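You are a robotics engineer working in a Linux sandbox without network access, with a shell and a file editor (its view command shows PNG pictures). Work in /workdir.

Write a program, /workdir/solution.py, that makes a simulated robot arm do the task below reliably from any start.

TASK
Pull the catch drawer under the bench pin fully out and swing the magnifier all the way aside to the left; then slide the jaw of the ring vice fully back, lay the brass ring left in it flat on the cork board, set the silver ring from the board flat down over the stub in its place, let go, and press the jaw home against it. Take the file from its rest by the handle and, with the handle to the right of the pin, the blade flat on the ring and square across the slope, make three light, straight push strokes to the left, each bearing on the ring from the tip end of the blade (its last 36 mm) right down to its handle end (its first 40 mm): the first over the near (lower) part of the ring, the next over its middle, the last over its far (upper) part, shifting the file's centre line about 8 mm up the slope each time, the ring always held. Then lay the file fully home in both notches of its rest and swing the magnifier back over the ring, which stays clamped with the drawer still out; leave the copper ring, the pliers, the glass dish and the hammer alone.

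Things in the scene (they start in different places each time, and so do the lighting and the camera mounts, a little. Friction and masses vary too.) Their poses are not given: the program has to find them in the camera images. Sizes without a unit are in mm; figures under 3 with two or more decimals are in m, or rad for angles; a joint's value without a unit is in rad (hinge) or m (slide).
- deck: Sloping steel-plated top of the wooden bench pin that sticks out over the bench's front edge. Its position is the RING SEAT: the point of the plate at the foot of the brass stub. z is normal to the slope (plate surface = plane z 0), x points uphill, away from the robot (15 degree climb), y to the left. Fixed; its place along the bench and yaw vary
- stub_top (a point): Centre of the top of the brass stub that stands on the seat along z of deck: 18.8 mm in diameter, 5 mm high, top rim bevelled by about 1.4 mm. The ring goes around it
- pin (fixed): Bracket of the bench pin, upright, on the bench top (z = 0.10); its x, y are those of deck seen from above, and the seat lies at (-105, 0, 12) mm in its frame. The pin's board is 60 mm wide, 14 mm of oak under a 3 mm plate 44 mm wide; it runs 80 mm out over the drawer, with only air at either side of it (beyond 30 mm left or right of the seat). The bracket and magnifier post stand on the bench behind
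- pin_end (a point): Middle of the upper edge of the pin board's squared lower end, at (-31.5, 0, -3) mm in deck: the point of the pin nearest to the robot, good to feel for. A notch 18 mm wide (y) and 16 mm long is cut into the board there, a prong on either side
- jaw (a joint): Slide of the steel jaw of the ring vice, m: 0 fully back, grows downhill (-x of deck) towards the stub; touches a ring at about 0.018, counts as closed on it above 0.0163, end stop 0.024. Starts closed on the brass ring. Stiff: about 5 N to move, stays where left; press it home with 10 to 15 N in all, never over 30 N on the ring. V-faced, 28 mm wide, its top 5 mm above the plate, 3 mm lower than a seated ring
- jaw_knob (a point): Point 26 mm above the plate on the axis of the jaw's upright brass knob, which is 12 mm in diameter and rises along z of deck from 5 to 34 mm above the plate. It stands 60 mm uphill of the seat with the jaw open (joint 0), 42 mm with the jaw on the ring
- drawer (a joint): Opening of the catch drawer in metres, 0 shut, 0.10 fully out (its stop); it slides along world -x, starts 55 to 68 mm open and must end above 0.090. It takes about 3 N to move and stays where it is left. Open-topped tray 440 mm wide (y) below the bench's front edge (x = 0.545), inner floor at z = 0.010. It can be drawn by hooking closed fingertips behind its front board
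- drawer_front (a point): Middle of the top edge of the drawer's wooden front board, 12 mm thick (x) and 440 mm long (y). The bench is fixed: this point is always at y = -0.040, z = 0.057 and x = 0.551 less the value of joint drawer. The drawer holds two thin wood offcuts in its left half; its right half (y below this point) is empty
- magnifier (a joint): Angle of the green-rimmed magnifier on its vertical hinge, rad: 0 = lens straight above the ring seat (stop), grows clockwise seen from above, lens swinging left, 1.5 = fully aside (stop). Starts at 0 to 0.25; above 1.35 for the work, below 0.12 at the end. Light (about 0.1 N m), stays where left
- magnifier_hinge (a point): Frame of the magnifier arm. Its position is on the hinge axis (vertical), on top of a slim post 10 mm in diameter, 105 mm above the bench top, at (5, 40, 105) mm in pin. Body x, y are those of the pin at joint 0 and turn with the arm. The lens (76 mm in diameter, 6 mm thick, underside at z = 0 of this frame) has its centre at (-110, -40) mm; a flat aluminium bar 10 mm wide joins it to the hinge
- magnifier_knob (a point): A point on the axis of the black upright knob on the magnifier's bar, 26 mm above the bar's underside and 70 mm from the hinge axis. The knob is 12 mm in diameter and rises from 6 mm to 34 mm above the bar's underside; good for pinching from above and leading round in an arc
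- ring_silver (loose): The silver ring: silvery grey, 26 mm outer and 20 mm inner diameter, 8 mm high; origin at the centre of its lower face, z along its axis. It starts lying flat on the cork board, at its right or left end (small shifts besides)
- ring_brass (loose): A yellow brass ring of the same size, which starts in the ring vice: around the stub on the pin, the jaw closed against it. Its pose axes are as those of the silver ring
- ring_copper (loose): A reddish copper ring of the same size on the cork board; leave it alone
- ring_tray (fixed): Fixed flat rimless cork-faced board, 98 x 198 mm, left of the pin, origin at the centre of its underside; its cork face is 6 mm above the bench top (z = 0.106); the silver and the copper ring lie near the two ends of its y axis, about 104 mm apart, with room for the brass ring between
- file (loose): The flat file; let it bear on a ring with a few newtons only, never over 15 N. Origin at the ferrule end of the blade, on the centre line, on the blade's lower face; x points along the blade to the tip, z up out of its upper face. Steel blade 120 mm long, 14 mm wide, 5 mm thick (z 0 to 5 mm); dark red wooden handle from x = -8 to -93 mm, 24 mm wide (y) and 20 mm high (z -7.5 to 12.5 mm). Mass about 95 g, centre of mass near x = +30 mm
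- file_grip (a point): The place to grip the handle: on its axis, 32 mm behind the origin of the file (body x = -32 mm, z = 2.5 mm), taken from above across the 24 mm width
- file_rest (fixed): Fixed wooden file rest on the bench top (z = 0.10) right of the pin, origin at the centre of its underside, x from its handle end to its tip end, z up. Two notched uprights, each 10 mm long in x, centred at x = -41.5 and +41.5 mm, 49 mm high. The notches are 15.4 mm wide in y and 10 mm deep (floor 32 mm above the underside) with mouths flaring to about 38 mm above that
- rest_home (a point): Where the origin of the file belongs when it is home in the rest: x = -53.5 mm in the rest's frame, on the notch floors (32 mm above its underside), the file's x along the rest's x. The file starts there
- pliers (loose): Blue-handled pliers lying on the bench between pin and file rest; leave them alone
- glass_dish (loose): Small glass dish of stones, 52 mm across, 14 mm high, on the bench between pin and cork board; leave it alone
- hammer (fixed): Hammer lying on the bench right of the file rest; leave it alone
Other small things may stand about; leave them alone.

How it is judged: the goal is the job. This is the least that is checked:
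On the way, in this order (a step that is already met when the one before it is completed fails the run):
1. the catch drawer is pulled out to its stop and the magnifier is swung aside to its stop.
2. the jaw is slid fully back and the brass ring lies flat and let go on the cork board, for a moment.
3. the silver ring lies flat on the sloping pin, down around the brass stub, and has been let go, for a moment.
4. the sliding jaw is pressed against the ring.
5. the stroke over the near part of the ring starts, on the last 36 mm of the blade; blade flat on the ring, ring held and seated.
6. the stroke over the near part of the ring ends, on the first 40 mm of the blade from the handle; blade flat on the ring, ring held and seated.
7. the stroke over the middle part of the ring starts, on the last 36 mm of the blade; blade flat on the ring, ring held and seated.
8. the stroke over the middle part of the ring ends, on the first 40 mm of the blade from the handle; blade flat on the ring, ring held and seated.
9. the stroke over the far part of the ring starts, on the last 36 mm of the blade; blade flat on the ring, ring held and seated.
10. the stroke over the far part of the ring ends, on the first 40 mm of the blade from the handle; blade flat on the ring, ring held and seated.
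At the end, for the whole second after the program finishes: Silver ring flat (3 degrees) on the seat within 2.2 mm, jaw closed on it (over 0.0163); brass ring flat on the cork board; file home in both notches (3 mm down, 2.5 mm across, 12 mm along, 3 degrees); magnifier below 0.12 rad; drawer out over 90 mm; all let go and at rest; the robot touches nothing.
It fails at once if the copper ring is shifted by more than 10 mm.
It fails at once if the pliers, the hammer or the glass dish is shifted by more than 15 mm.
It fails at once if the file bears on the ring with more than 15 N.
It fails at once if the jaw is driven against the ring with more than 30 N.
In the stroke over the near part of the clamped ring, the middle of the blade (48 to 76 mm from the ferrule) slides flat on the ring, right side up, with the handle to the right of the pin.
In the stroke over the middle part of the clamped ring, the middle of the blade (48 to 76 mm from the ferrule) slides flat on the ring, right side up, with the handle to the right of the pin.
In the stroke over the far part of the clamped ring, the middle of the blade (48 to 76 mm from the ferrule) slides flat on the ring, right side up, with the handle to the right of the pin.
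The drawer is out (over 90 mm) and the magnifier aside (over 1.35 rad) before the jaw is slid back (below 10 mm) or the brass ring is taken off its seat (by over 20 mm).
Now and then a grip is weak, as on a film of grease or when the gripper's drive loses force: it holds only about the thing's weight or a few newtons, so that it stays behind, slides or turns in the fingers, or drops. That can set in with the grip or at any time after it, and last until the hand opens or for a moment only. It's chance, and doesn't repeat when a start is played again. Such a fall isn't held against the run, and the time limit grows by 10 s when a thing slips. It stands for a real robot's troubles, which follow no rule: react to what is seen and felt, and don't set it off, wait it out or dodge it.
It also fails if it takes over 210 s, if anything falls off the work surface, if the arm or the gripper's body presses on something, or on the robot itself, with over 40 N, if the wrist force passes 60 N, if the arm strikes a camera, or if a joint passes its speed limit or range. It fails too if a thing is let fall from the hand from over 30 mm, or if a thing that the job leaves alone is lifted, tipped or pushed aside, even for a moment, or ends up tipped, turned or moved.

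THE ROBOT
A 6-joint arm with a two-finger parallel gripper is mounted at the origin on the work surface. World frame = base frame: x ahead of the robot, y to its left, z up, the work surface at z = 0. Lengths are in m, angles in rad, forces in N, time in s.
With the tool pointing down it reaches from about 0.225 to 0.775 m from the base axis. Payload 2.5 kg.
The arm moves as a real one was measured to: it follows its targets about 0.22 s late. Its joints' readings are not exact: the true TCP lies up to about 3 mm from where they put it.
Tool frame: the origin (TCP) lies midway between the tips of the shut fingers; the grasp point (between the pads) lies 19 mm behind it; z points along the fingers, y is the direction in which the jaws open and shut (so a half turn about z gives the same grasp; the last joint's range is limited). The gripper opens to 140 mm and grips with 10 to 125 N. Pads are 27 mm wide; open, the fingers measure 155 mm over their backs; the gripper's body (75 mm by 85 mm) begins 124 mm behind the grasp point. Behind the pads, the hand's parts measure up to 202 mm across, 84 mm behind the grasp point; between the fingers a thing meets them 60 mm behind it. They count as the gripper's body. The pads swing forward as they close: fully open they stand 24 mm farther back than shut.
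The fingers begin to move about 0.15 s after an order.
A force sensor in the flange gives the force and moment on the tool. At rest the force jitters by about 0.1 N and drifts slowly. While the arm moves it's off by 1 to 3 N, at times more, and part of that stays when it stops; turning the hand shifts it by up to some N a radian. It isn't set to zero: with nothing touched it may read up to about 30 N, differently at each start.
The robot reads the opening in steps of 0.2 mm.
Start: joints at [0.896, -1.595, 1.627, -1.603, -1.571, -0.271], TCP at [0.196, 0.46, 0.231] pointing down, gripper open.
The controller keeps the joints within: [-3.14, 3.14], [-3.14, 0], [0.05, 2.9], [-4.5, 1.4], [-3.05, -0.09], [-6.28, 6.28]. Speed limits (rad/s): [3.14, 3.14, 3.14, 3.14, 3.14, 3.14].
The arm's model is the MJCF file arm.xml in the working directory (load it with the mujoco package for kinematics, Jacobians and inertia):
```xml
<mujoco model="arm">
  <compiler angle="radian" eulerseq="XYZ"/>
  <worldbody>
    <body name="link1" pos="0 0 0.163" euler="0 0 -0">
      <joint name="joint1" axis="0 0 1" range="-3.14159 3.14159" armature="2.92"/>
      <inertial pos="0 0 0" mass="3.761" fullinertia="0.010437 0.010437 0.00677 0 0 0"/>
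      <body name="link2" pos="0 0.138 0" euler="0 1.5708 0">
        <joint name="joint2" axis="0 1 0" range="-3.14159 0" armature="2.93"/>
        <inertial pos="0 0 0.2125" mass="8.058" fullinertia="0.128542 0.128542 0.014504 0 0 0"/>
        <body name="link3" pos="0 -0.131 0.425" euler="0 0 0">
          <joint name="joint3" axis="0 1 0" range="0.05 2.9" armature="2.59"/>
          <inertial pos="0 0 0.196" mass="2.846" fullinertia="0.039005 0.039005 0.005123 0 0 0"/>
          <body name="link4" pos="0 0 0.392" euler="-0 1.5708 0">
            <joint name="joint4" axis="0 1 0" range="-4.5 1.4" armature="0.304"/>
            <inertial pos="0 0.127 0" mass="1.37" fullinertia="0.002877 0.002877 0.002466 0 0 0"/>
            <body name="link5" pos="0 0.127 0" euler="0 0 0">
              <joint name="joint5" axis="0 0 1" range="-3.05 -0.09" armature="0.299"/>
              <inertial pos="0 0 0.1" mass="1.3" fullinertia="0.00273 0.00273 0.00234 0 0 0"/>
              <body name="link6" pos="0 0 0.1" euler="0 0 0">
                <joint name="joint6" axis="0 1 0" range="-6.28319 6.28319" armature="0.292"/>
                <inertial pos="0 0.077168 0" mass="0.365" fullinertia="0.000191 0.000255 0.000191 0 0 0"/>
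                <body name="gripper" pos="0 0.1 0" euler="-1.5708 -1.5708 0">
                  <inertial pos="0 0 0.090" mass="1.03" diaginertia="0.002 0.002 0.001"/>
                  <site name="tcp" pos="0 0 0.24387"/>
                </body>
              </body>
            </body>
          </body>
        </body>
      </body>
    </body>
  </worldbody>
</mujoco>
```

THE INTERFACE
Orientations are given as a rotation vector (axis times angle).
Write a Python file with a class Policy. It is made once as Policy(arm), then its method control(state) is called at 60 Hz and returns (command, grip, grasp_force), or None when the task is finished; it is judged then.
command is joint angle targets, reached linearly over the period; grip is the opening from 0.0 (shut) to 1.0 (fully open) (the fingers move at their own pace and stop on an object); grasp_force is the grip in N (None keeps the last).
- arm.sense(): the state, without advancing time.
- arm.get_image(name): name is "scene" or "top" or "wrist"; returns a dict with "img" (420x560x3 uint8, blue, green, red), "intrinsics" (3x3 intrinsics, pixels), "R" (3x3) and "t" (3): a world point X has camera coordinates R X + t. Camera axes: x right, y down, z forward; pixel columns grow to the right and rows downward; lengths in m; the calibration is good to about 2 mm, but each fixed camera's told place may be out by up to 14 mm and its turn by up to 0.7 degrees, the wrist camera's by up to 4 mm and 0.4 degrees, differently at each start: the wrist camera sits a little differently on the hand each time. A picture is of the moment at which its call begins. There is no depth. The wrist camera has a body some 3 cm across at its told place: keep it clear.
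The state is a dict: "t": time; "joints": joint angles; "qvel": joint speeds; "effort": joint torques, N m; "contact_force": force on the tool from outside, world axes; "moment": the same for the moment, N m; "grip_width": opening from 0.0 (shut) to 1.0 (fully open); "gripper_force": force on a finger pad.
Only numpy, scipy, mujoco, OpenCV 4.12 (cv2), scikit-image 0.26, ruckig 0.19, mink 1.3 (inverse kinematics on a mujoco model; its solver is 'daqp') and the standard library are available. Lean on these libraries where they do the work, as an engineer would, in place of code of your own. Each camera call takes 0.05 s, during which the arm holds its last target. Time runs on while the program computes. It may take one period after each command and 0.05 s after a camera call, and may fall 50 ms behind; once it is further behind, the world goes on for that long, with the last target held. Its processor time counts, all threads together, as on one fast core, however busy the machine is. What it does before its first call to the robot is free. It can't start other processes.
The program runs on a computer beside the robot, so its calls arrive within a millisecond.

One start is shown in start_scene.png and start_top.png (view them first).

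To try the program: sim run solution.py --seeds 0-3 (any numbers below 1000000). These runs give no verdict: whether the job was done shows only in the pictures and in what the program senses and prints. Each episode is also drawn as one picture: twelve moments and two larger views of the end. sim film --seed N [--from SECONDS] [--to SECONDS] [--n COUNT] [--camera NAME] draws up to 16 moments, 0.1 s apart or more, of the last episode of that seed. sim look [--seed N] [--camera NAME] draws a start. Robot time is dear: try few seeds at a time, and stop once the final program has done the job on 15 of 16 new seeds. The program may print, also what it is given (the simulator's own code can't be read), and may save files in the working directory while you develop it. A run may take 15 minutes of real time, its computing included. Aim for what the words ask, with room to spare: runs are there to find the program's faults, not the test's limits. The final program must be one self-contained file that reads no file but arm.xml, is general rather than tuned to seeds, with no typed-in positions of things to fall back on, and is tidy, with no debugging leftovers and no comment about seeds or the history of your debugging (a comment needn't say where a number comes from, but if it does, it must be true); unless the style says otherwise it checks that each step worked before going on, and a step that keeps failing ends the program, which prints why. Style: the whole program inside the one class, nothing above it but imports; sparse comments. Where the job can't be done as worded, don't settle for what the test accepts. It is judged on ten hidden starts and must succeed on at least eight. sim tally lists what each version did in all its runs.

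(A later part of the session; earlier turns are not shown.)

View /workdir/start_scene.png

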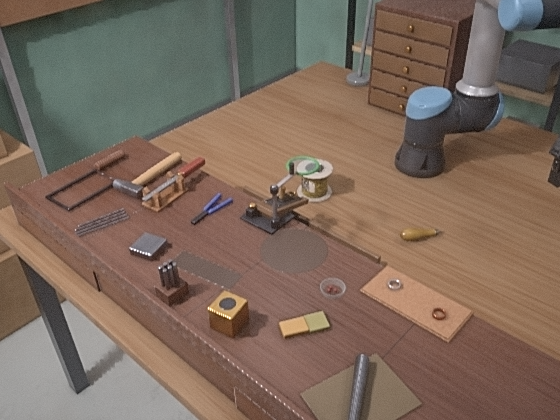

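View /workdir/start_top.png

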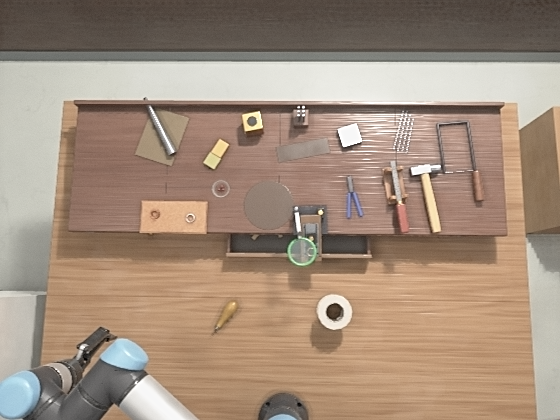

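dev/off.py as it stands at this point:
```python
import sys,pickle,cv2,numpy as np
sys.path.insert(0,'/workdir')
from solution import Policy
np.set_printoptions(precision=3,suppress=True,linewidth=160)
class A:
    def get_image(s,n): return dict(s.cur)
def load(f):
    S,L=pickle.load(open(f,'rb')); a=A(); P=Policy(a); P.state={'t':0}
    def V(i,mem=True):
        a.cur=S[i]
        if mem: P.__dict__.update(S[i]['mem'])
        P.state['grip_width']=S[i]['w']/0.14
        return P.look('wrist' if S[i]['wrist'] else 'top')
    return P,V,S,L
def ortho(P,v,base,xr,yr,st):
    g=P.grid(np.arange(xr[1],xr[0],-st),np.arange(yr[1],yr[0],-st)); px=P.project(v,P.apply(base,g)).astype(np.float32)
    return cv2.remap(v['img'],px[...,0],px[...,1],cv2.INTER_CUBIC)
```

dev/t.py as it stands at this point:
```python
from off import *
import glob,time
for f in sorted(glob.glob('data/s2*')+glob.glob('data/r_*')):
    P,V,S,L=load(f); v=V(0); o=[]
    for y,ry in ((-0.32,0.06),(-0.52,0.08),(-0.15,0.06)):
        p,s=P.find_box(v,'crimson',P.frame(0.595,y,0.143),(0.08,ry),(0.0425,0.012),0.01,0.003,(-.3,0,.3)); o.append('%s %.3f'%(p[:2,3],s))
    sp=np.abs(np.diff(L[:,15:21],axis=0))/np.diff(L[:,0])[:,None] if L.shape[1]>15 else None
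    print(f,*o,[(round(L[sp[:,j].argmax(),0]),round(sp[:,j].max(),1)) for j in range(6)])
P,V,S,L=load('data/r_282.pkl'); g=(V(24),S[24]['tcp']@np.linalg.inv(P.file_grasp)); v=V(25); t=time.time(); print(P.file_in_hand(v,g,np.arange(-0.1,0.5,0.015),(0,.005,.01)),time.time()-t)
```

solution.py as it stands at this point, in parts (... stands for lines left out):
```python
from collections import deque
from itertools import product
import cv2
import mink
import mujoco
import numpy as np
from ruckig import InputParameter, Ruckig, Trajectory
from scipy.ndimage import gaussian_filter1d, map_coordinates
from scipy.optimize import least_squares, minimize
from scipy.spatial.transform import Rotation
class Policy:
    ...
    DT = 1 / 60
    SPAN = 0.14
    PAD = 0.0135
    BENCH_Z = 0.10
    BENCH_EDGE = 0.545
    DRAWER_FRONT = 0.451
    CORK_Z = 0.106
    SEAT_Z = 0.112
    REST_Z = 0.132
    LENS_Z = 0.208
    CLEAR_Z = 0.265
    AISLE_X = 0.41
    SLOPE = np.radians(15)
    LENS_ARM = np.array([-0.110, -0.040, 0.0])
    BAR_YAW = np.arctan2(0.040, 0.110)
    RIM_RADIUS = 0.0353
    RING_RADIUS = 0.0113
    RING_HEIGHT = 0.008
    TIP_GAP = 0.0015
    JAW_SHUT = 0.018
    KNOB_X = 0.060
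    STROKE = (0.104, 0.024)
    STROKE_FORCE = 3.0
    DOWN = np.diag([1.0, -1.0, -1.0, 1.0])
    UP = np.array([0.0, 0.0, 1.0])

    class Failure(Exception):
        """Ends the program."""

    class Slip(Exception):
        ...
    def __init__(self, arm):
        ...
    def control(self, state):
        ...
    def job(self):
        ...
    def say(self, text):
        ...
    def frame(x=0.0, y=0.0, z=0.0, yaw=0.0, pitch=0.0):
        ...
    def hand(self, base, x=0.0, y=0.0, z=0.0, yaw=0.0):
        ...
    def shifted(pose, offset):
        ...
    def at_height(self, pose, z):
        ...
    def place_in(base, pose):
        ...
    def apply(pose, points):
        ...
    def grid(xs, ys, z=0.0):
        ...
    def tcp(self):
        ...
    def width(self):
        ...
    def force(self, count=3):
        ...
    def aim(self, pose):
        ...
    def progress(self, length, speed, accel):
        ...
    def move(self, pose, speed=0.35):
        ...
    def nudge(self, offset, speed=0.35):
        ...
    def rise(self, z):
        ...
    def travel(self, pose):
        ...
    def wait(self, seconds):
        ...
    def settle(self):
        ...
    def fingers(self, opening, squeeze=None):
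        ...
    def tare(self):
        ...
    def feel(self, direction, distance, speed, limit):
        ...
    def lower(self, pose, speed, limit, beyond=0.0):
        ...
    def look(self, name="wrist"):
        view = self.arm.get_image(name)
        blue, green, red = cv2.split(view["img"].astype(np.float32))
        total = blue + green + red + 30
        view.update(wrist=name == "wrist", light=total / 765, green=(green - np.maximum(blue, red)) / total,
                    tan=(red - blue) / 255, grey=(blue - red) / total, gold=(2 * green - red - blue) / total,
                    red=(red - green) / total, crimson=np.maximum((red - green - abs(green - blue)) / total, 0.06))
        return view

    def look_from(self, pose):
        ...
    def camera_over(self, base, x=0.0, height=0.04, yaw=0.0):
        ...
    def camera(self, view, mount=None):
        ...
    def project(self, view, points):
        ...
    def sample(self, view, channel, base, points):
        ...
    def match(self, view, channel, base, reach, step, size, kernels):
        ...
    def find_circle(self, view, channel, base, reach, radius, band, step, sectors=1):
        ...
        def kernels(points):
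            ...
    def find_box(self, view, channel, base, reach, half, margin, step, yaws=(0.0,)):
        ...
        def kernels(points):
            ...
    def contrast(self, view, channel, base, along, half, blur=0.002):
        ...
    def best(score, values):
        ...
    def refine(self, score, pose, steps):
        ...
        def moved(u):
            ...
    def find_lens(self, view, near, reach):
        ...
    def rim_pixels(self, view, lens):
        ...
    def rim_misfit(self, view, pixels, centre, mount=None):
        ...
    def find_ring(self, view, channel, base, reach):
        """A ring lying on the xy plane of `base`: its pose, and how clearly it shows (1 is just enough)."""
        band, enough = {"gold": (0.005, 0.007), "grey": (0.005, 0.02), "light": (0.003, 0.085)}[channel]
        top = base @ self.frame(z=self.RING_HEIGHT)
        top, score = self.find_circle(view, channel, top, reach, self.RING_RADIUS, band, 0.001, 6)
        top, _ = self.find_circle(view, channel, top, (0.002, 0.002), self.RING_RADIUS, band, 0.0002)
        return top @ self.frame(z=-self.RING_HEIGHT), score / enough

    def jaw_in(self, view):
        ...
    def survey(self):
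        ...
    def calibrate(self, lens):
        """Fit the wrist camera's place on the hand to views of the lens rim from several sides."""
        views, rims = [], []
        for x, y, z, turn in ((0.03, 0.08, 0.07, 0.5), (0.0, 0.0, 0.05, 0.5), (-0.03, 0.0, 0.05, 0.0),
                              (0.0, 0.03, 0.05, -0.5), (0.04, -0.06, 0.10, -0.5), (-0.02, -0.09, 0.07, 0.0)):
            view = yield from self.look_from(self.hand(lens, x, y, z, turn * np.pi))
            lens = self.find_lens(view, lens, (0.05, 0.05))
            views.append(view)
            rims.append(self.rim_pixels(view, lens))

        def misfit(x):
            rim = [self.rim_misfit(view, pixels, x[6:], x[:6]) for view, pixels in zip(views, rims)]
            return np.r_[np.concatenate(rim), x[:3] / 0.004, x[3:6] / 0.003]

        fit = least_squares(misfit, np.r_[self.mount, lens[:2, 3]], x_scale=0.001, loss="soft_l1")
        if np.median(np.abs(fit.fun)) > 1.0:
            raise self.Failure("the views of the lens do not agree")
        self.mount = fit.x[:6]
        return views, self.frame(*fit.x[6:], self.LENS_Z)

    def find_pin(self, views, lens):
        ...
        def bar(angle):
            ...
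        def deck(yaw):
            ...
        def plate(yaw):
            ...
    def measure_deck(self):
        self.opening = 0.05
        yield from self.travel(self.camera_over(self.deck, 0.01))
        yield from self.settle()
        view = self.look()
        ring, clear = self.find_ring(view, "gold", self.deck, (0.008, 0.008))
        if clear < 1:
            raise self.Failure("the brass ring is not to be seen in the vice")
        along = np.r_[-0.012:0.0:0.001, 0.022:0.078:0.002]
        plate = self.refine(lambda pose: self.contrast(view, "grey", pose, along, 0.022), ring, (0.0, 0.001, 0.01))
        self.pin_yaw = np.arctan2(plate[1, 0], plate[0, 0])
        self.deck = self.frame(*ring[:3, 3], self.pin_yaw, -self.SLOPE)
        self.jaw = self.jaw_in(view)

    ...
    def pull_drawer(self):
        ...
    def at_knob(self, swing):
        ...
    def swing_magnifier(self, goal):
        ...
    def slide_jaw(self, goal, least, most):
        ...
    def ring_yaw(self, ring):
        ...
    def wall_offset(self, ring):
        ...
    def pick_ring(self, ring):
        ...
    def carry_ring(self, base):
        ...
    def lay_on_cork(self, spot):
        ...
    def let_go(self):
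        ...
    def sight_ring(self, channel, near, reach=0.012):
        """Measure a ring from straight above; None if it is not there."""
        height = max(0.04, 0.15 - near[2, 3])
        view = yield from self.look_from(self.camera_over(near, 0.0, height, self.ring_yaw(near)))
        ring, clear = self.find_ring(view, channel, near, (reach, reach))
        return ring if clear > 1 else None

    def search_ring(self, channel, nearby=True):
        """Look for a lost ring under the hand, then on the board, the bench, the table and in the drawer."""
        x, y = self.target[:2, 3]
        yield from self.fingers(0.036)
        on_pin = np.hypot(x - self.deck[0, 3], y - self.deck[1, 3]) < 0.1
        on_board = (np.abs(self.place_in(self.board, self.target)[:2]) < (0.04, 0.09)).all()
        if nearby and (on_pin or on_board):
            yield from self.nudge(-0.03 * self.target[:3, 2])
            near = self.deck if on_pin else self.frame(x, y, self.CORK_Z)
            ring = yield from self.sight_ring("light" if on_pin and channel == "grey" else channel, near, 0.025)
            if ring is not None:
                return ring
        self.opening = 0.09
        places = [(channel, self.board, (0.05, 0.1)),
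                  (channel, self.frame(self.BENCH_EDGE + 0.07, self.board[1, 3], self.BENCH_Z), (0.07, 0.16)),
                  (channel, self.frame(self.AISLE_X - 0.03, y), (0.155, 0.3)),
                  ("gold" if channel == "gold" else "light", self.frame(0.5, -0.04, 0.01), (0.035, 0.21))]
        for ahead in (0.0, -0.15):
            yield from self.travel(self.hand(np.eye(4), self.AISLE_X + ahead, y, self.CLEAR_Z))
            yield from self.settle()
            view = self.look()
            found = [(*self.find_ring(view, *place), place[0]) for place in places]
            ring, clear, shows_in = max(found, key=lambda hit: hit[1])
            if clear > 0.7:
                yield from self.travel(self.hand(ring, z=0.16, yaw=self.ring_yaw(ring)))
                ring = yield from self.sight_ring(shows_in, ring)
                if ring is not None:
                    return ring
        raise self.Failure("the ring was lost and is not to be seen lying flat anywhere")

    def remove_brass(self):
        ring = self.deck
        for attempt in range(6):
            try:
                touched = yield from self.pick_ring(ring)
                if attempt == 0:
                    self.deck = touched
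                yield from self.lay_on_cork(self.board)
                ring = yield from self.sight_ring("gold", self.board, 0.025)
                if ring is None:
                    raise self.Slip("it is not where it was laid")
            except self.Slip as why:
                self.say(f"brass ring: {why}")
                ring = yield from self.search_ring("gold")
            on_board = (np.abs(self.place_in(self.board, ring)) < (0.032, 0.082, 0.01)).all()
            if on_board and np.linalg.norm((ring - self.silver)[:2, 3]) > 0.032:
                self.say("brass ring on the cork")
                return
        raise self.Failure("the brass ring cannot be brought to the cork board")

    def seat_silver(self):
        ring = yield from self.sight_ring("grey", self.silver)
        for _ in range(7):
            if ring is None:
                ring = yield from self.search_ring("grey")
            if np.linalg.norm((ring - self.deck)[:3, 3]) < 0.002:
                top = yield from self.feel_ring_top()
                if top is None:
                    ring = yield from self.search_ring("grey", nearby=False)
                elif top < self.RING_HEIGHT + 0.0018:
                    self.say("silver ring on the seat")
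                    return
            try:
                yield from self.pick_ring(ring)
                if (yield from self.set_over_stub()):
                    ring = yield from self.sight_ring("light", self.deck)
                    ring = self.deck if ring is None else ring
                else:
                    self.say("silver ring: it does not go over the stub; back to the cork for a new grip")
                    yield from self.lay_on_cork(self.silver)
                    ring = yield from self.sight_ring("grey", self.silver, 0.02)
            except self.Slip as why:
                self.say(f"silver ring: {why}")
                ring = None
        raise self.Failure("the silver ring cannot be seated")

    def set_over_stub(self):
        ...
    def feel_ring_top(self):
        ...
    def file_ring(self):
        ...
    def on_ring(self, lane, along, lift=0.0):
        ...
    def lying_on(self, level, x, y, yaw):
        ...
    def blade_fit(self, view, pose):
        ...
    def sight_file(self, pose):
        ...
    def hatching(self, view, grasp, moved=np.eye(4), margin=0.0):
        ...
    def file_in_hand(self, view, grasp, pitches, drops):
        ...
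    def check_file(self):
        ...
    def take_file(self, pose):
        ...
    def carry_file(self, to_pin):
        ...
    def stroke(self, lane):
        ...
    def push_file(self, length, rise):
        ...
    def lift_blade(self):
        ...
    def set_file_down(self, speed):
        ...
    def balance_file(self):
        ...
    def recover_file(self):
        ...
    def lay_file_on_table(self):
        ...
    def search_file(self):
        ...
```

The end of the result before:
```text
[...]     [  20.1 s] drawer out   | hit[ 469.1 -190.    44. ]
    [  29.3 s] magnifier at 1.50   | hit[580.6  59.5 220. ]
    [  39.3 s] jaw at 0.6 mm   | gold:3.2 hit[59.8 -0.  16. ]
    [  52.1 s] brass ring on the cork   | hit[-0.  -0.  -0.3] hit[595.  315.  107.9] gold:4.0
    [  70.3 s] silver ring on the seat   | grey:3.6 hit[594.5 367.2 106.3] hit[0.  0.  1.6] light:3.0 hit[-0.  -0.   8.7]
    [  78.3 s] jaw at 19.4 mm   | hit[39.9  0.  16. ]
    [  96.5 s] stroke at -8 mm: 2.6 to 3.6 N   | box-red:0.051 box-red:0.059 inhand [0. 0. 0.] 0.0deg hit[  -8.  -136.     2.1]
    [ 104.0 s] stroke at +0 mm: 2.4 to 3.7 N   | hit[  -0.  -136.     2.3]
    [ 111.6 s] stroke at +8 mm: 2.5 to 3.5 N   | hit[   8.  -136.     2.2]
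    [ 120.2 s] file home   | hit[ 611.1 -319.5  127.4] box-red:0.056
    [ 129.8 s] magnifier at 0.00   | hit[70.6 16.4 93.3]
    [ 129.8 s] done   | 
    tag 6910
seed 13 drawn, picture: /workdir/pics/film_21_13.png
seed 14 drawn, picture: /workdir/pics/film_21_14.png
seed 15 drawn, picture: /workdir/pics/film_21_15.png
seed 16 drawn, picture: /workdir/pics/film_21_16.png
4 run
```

```bash
cd /workdir; cat > dev/t.py <<'E'
from off import *
P,V,S,L=load('data/b_5055.pkl'); V(11); D=P.deck.copy()
r=[ortho(P,V(i,False),D@P.frame(z=0.008),(-0.035,0.035),(-0.035,0.035),0.000125)[:560,:560] for i in (9,10,11)]
cv2.imwrite('pics/m.png',np.vstack([np.hstack(r),np.hstack([S[i]['img'] for i in (11,12,13)])]))
E
python dev/t.py
```

View /workdir/pics/m.png

View /workdir/pics/film_21_15.png

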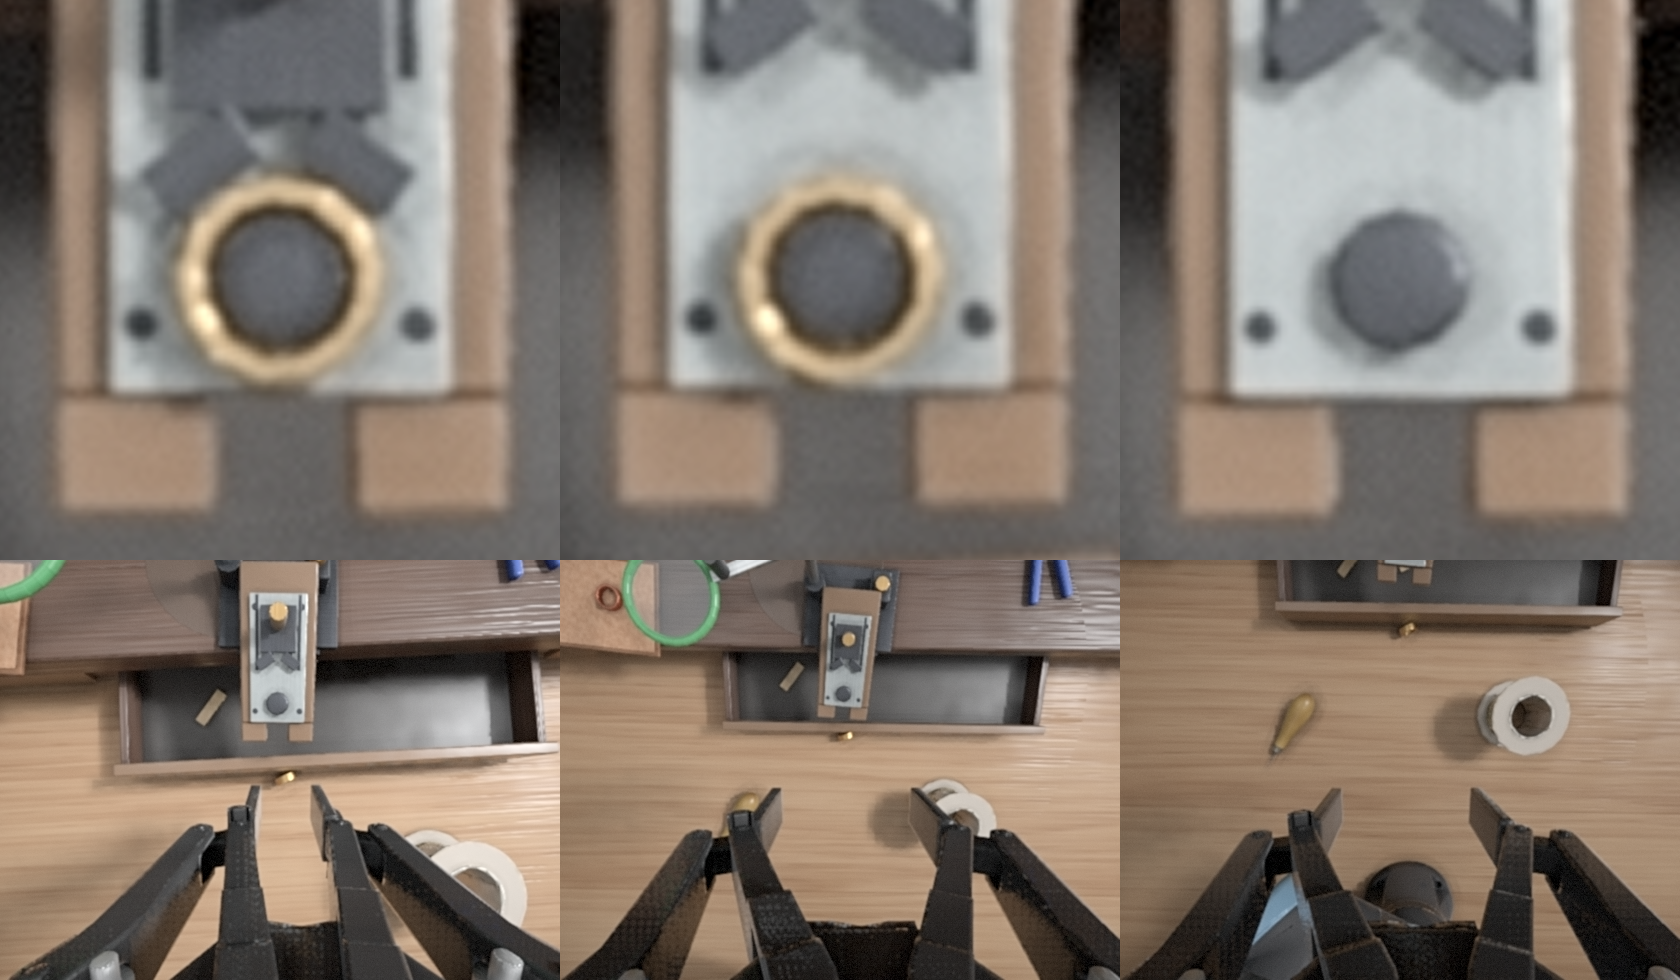

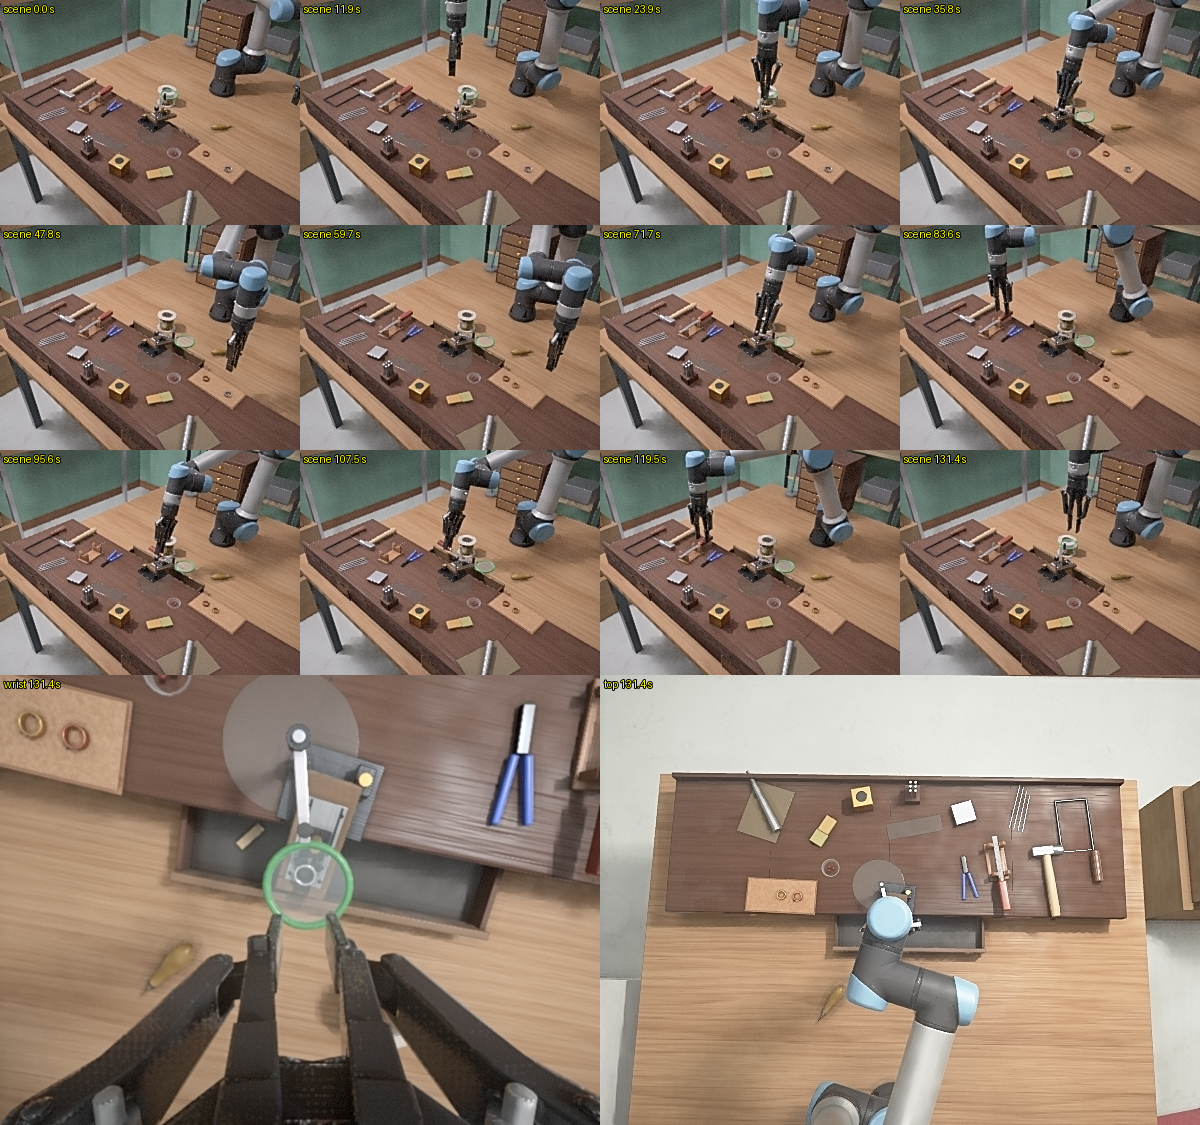

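```bash
cd /workdir; cat > dev/e.py <<'E'
s=open('solution.py').read()
def rep(a,b):
    global s
    assert s.count(a)==1,(s.count(a),a)
    s=s.replace(a,b)
def sec(a,b,new):
    global s
    i=s.index(a); j=s.index(b,i); s=s[:i]+new+s[j:]
sec("        view.update(wrist=","        return view\n",'''        warm = (red - blue) / total
        view.update(wrist=name == "wrist", light=total / 765, warm=warm, grey=-warm, tan=(red - blue) / 255,
                    green=(green - np.maximum(blue, red)) / total, gold=(2 * green - red - blue) / total,
                    red=(red - green) / total, crimson=np.maximum((red - green - abs(green - blue)) / total, 0.06))
''')
rep('''        band, enough = {"gold": (0.005, 0.007), "grey": (0.005, 0.02), "light": (0.003, 0.085)}[channel]
''','''        band = 0.003 if channel == "light" else 0.005
''')
rep("score / enough","score / self.RING_CONTRAST[channel]")
rep("    RING_HEIGHT = 0.008\n",'''    RING_HEIGHT = 0.008
    RING_CONTRAST = {"gold": 0.007, "warm": 0.02, "grey": 0.02, "light": 0.085}
    # Colour channels in which a ring stands out against wood, and against steel.
    BRASS = ("gold", "warm")
    SILVER = ("grey", "light")
''')
rep('self.find_ring(view, "gold", self.deck, (0.008, 0.008))','self.find_ring(view, "warm", self.deck, (0.008, 0.008))')
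sec("    def search_ring","    def remove_brass",'''    def search_ring(self, metal, nearby=True):
        """Look for a lost ring under the hand, then on the board, the bench, the table and in the drawer."""
        on_wood, on_steel = metal
        x, y = self.target[:2, 3]
        yield from self.fingers(0.036)
        at_pin = np.hypot(x - self.deck[0, 3], y - self.deck[1, 3]) < 0.1
        at_board = (np.abs(self.place_in(self.board, self.target)[:2]) < (0.04, 0.09)).all()
        if nearby and (at_pin or at_board):
            yield from self.nudge(-0.03 * self.target[:3, 2])
            under = (on_steel, self.deck) if at_pin else (on_wood, self.frame(x, y, self.CORK_Z))
            ring = yield from self.sight_ring(*under, 0.025)
            if ring is not None:
                return ring
        table = (on_wood, self.frame(self.AISLE_X - 0.03, y), (0.155, 0.3))
        places = [table, (on_wood, self.board, (0.05, 0.1)),
                  (on_wood, self.frame(self.BENCH_EDGE + 0.07, self.board[1, 3], self.BENCH_Z), (0.07, 0.16)),
                  (on_steel, self.frame(0.5, -0.04, 0.01), (0.035, 0.21))]
        for back in (0.0, 0.15, 0.0):
            self.opening = 0.09
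            yield from self.travel(self.hand(np.eye(4), self.AISLE_X - back, y, self.CLEAR_Z))
            yield from self.settle()
            view = self.look()
            found = [(*self.find_ring(view, *place), place[0]) for place in places]
            ring, clear, channel = max(found, key=lambda hit: hit[1])
            if clear > 0.9:
                yield from self.travel(self.hand(ring, z=0.16, yaw=self.ring_yaw(ring)))
                ring = yield from self.sight_ring(channel, ring)
                if ring is not None:
                    return ring
            if back:
                yield from self.topple_ring(view, *table)
        raise self.Failure("the ring was lost and is not to be seen lying flat anywhere")

    def topple_ring(self, view, channel, table, reach):
        """If the ring stands on edge on the table, tip it over with a fingertip on its top."""
        top, score = self.find_circle(view, channel, table @ self.frame(z=0.02), reach, 0.0, 0.016, 0.0015, 6)
        if score < self.RING_CONTRAST[channel]:
            return
        self.say("the ring stands on edge")
        self.opening = 0.0
        view = yield from self.look_from(self.camera_over(top, height=0.14))
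        top, _ = self.find_box(view, channel, top, (0.015, 0.015), (0.004, 0.012), 0.004, 0.0005, np.r_[-1.6:1.6:0.1])
        touch = self.hand(np.eye(4), top[0, 3] + self.wall_offset(top), top[1, 3], 0.026)
        yield from self.move(self.at_height(touch, 0.14))
        yield from self.tare()
        if not (yield from self.lower(touch, 0.04, 8.0, -0.006)) and (yield from self.lower(touch, 0.005, 2.0, 0.004)):
            yield from self.nudge(0.002 * self.UP - 0.022 * top[:3, 0], 0.03)
            yield from self.settle()

''')
rep('self.search_ring("gold")','self.search_ring(self.BRASS)')
rep('self.search_ring("grey")','self.search_ring(self.SILVER)')
rep('self.search_ring("grey", nearby','self.search_ring(self.SILVER, nearby')
open('solution.py','w').write(s)
E
python dev/e.py; cat > dev/t.py <<'E'
from off import *
import glob
for f,ii,y in (('b_5055',(12,13),0.01),('b_9347',(11,),0.0)):
  P,V,S,L=load(f'data/{f}.pkl')
  for i in ii:
    v=V(i)
    for ch in ('gold','grey'):
        p,s=P.find_circle(v,ch,P.frame(0.38,y,0.02),(0.155,0.3),0,0.016,0.0015,6); print(f,i,ch,p[:2,3],s/P.RING_CONTRAST[ch])
for f in glob.glob('data/r_*')+glob.glob('data/b_*'):
    P,V,S,L=load(f); V(10); D=P.deck.copy(); v=V(9,False); o=[]
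    for ch in ('gold','warm','light'):
        r,c=P.find_ring(v,ch,D,(0.008,0.008)); o.append('%s %s %.1f'%(ch,P.place_in(D,r)[:2]*1e3,c))
    x=P.best(lambda x:P.contrast(v,'grey',D@P.frame(x+0.0325,yaw=np.pi/2),np.r_[-0.02:-0.011:0.001,0.012:0.021:0.001],0.0475),np.arange(-0.004,0.004,0.0005))
    y=P.best(lambda y:P.contrast(v,'grey',D@P.frame(0,y),np.r_[-0.012:0:0.001,0.022:0.04:0.002],0.022),np.arange(-0.004,0.004,0.0005))
    print(f,*o,'plate %.1f %.1f'%(x*1e3,y*1e3), 'jaw0 %.1f'%(P.jaw_in(v)*1e3))
E
python dev/t.py
```

```text
b_5055 12 gold [0.435 0.001] 5.153262
b_5055 12 grey [ 0.297 -0.149] 1.7266438
b_5055 13 gold [0.435 0.003] 3.3391926
b_5055 13 grey [0.263 0.199] 2.243986
b_9347 11 gold [0.417 0.012] 2.2954285
b_9347 11 grey [0.268 0.201] 2.140868
data/r_3136.pkl gold [0. 0.] 2.8 warm [ 0.6 -0. ] 3.8 light [-0.   0.2] 2.1 plate 0.9 0.0 jaw0 18.6
data/r_3354.pkl gold [0. 0.] 3.2 warm [0. 0.] 3.4 light [-0.2  0.2] 2.9 plate 0.1 -0.1 jaw0 18.4
data/r_6910.pkl gold [0. 0.] 3.2 warm [0.6 0.2] 3.4 light [-0.  -0.4] 2.8 plate 0.7 -0.1 jaw0 18.0
data/r_2662.pkl gold [-1.6  0.4] 3.9 warm [-1.4  0.2] 3.7 light [-2.2  0.8] 2.7 plate -1.4 0.4 jaw0 19.8
data/r_282.pkl gold [0. 0.] 2.9 warm [0.2 0. ] 3.7 light [-0.6 -0.8] 1.8 plate 0.4 -0.3 jaw0 17.4
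data/r_6158.pkl gold [0. 0.] 4.2 warm [0.4 0.2] 3.6 light [-1.  0.] 1.3 plate 0.5 0.0 jaw0 17.8
data/r_2643.pkl gold [0. 0.] 2.4 warm [0.2 0. ] 3.4 light [ 0.2 -0.4] 2.1 plate 0.6 -0.1 jaw0 17.2
data/r_7732.pkl gold [0. 0.] 3.0 warm [0.2 0.2] 3.3 light [ 0.2 -0.2] 2.4 plate 0.3 -0.1 jaw0 17.4
data/r_6192.pkl gold [ 0.  -0.2] 3.0 warm [ 0.4 -0.2] 3.4 light [-0.4  0.2] 1.5 plate 0.5 -0.1 jaw0 18.2
data/b_5055.pkl gold [0. 0.] 1.6 warm [0.4 0.2] 3.9 light [ 0.2 -0.2] 2.0 plate 0.7 -0.1 jaw0 18.0
data/b_9347.pkl gold [0. 0.] 3.0 warm [ 0.4 -0. ] 3.3 light [-0.2 -0.6] 1.1 plate 0.4 -0.1 jaw0 18.4
```

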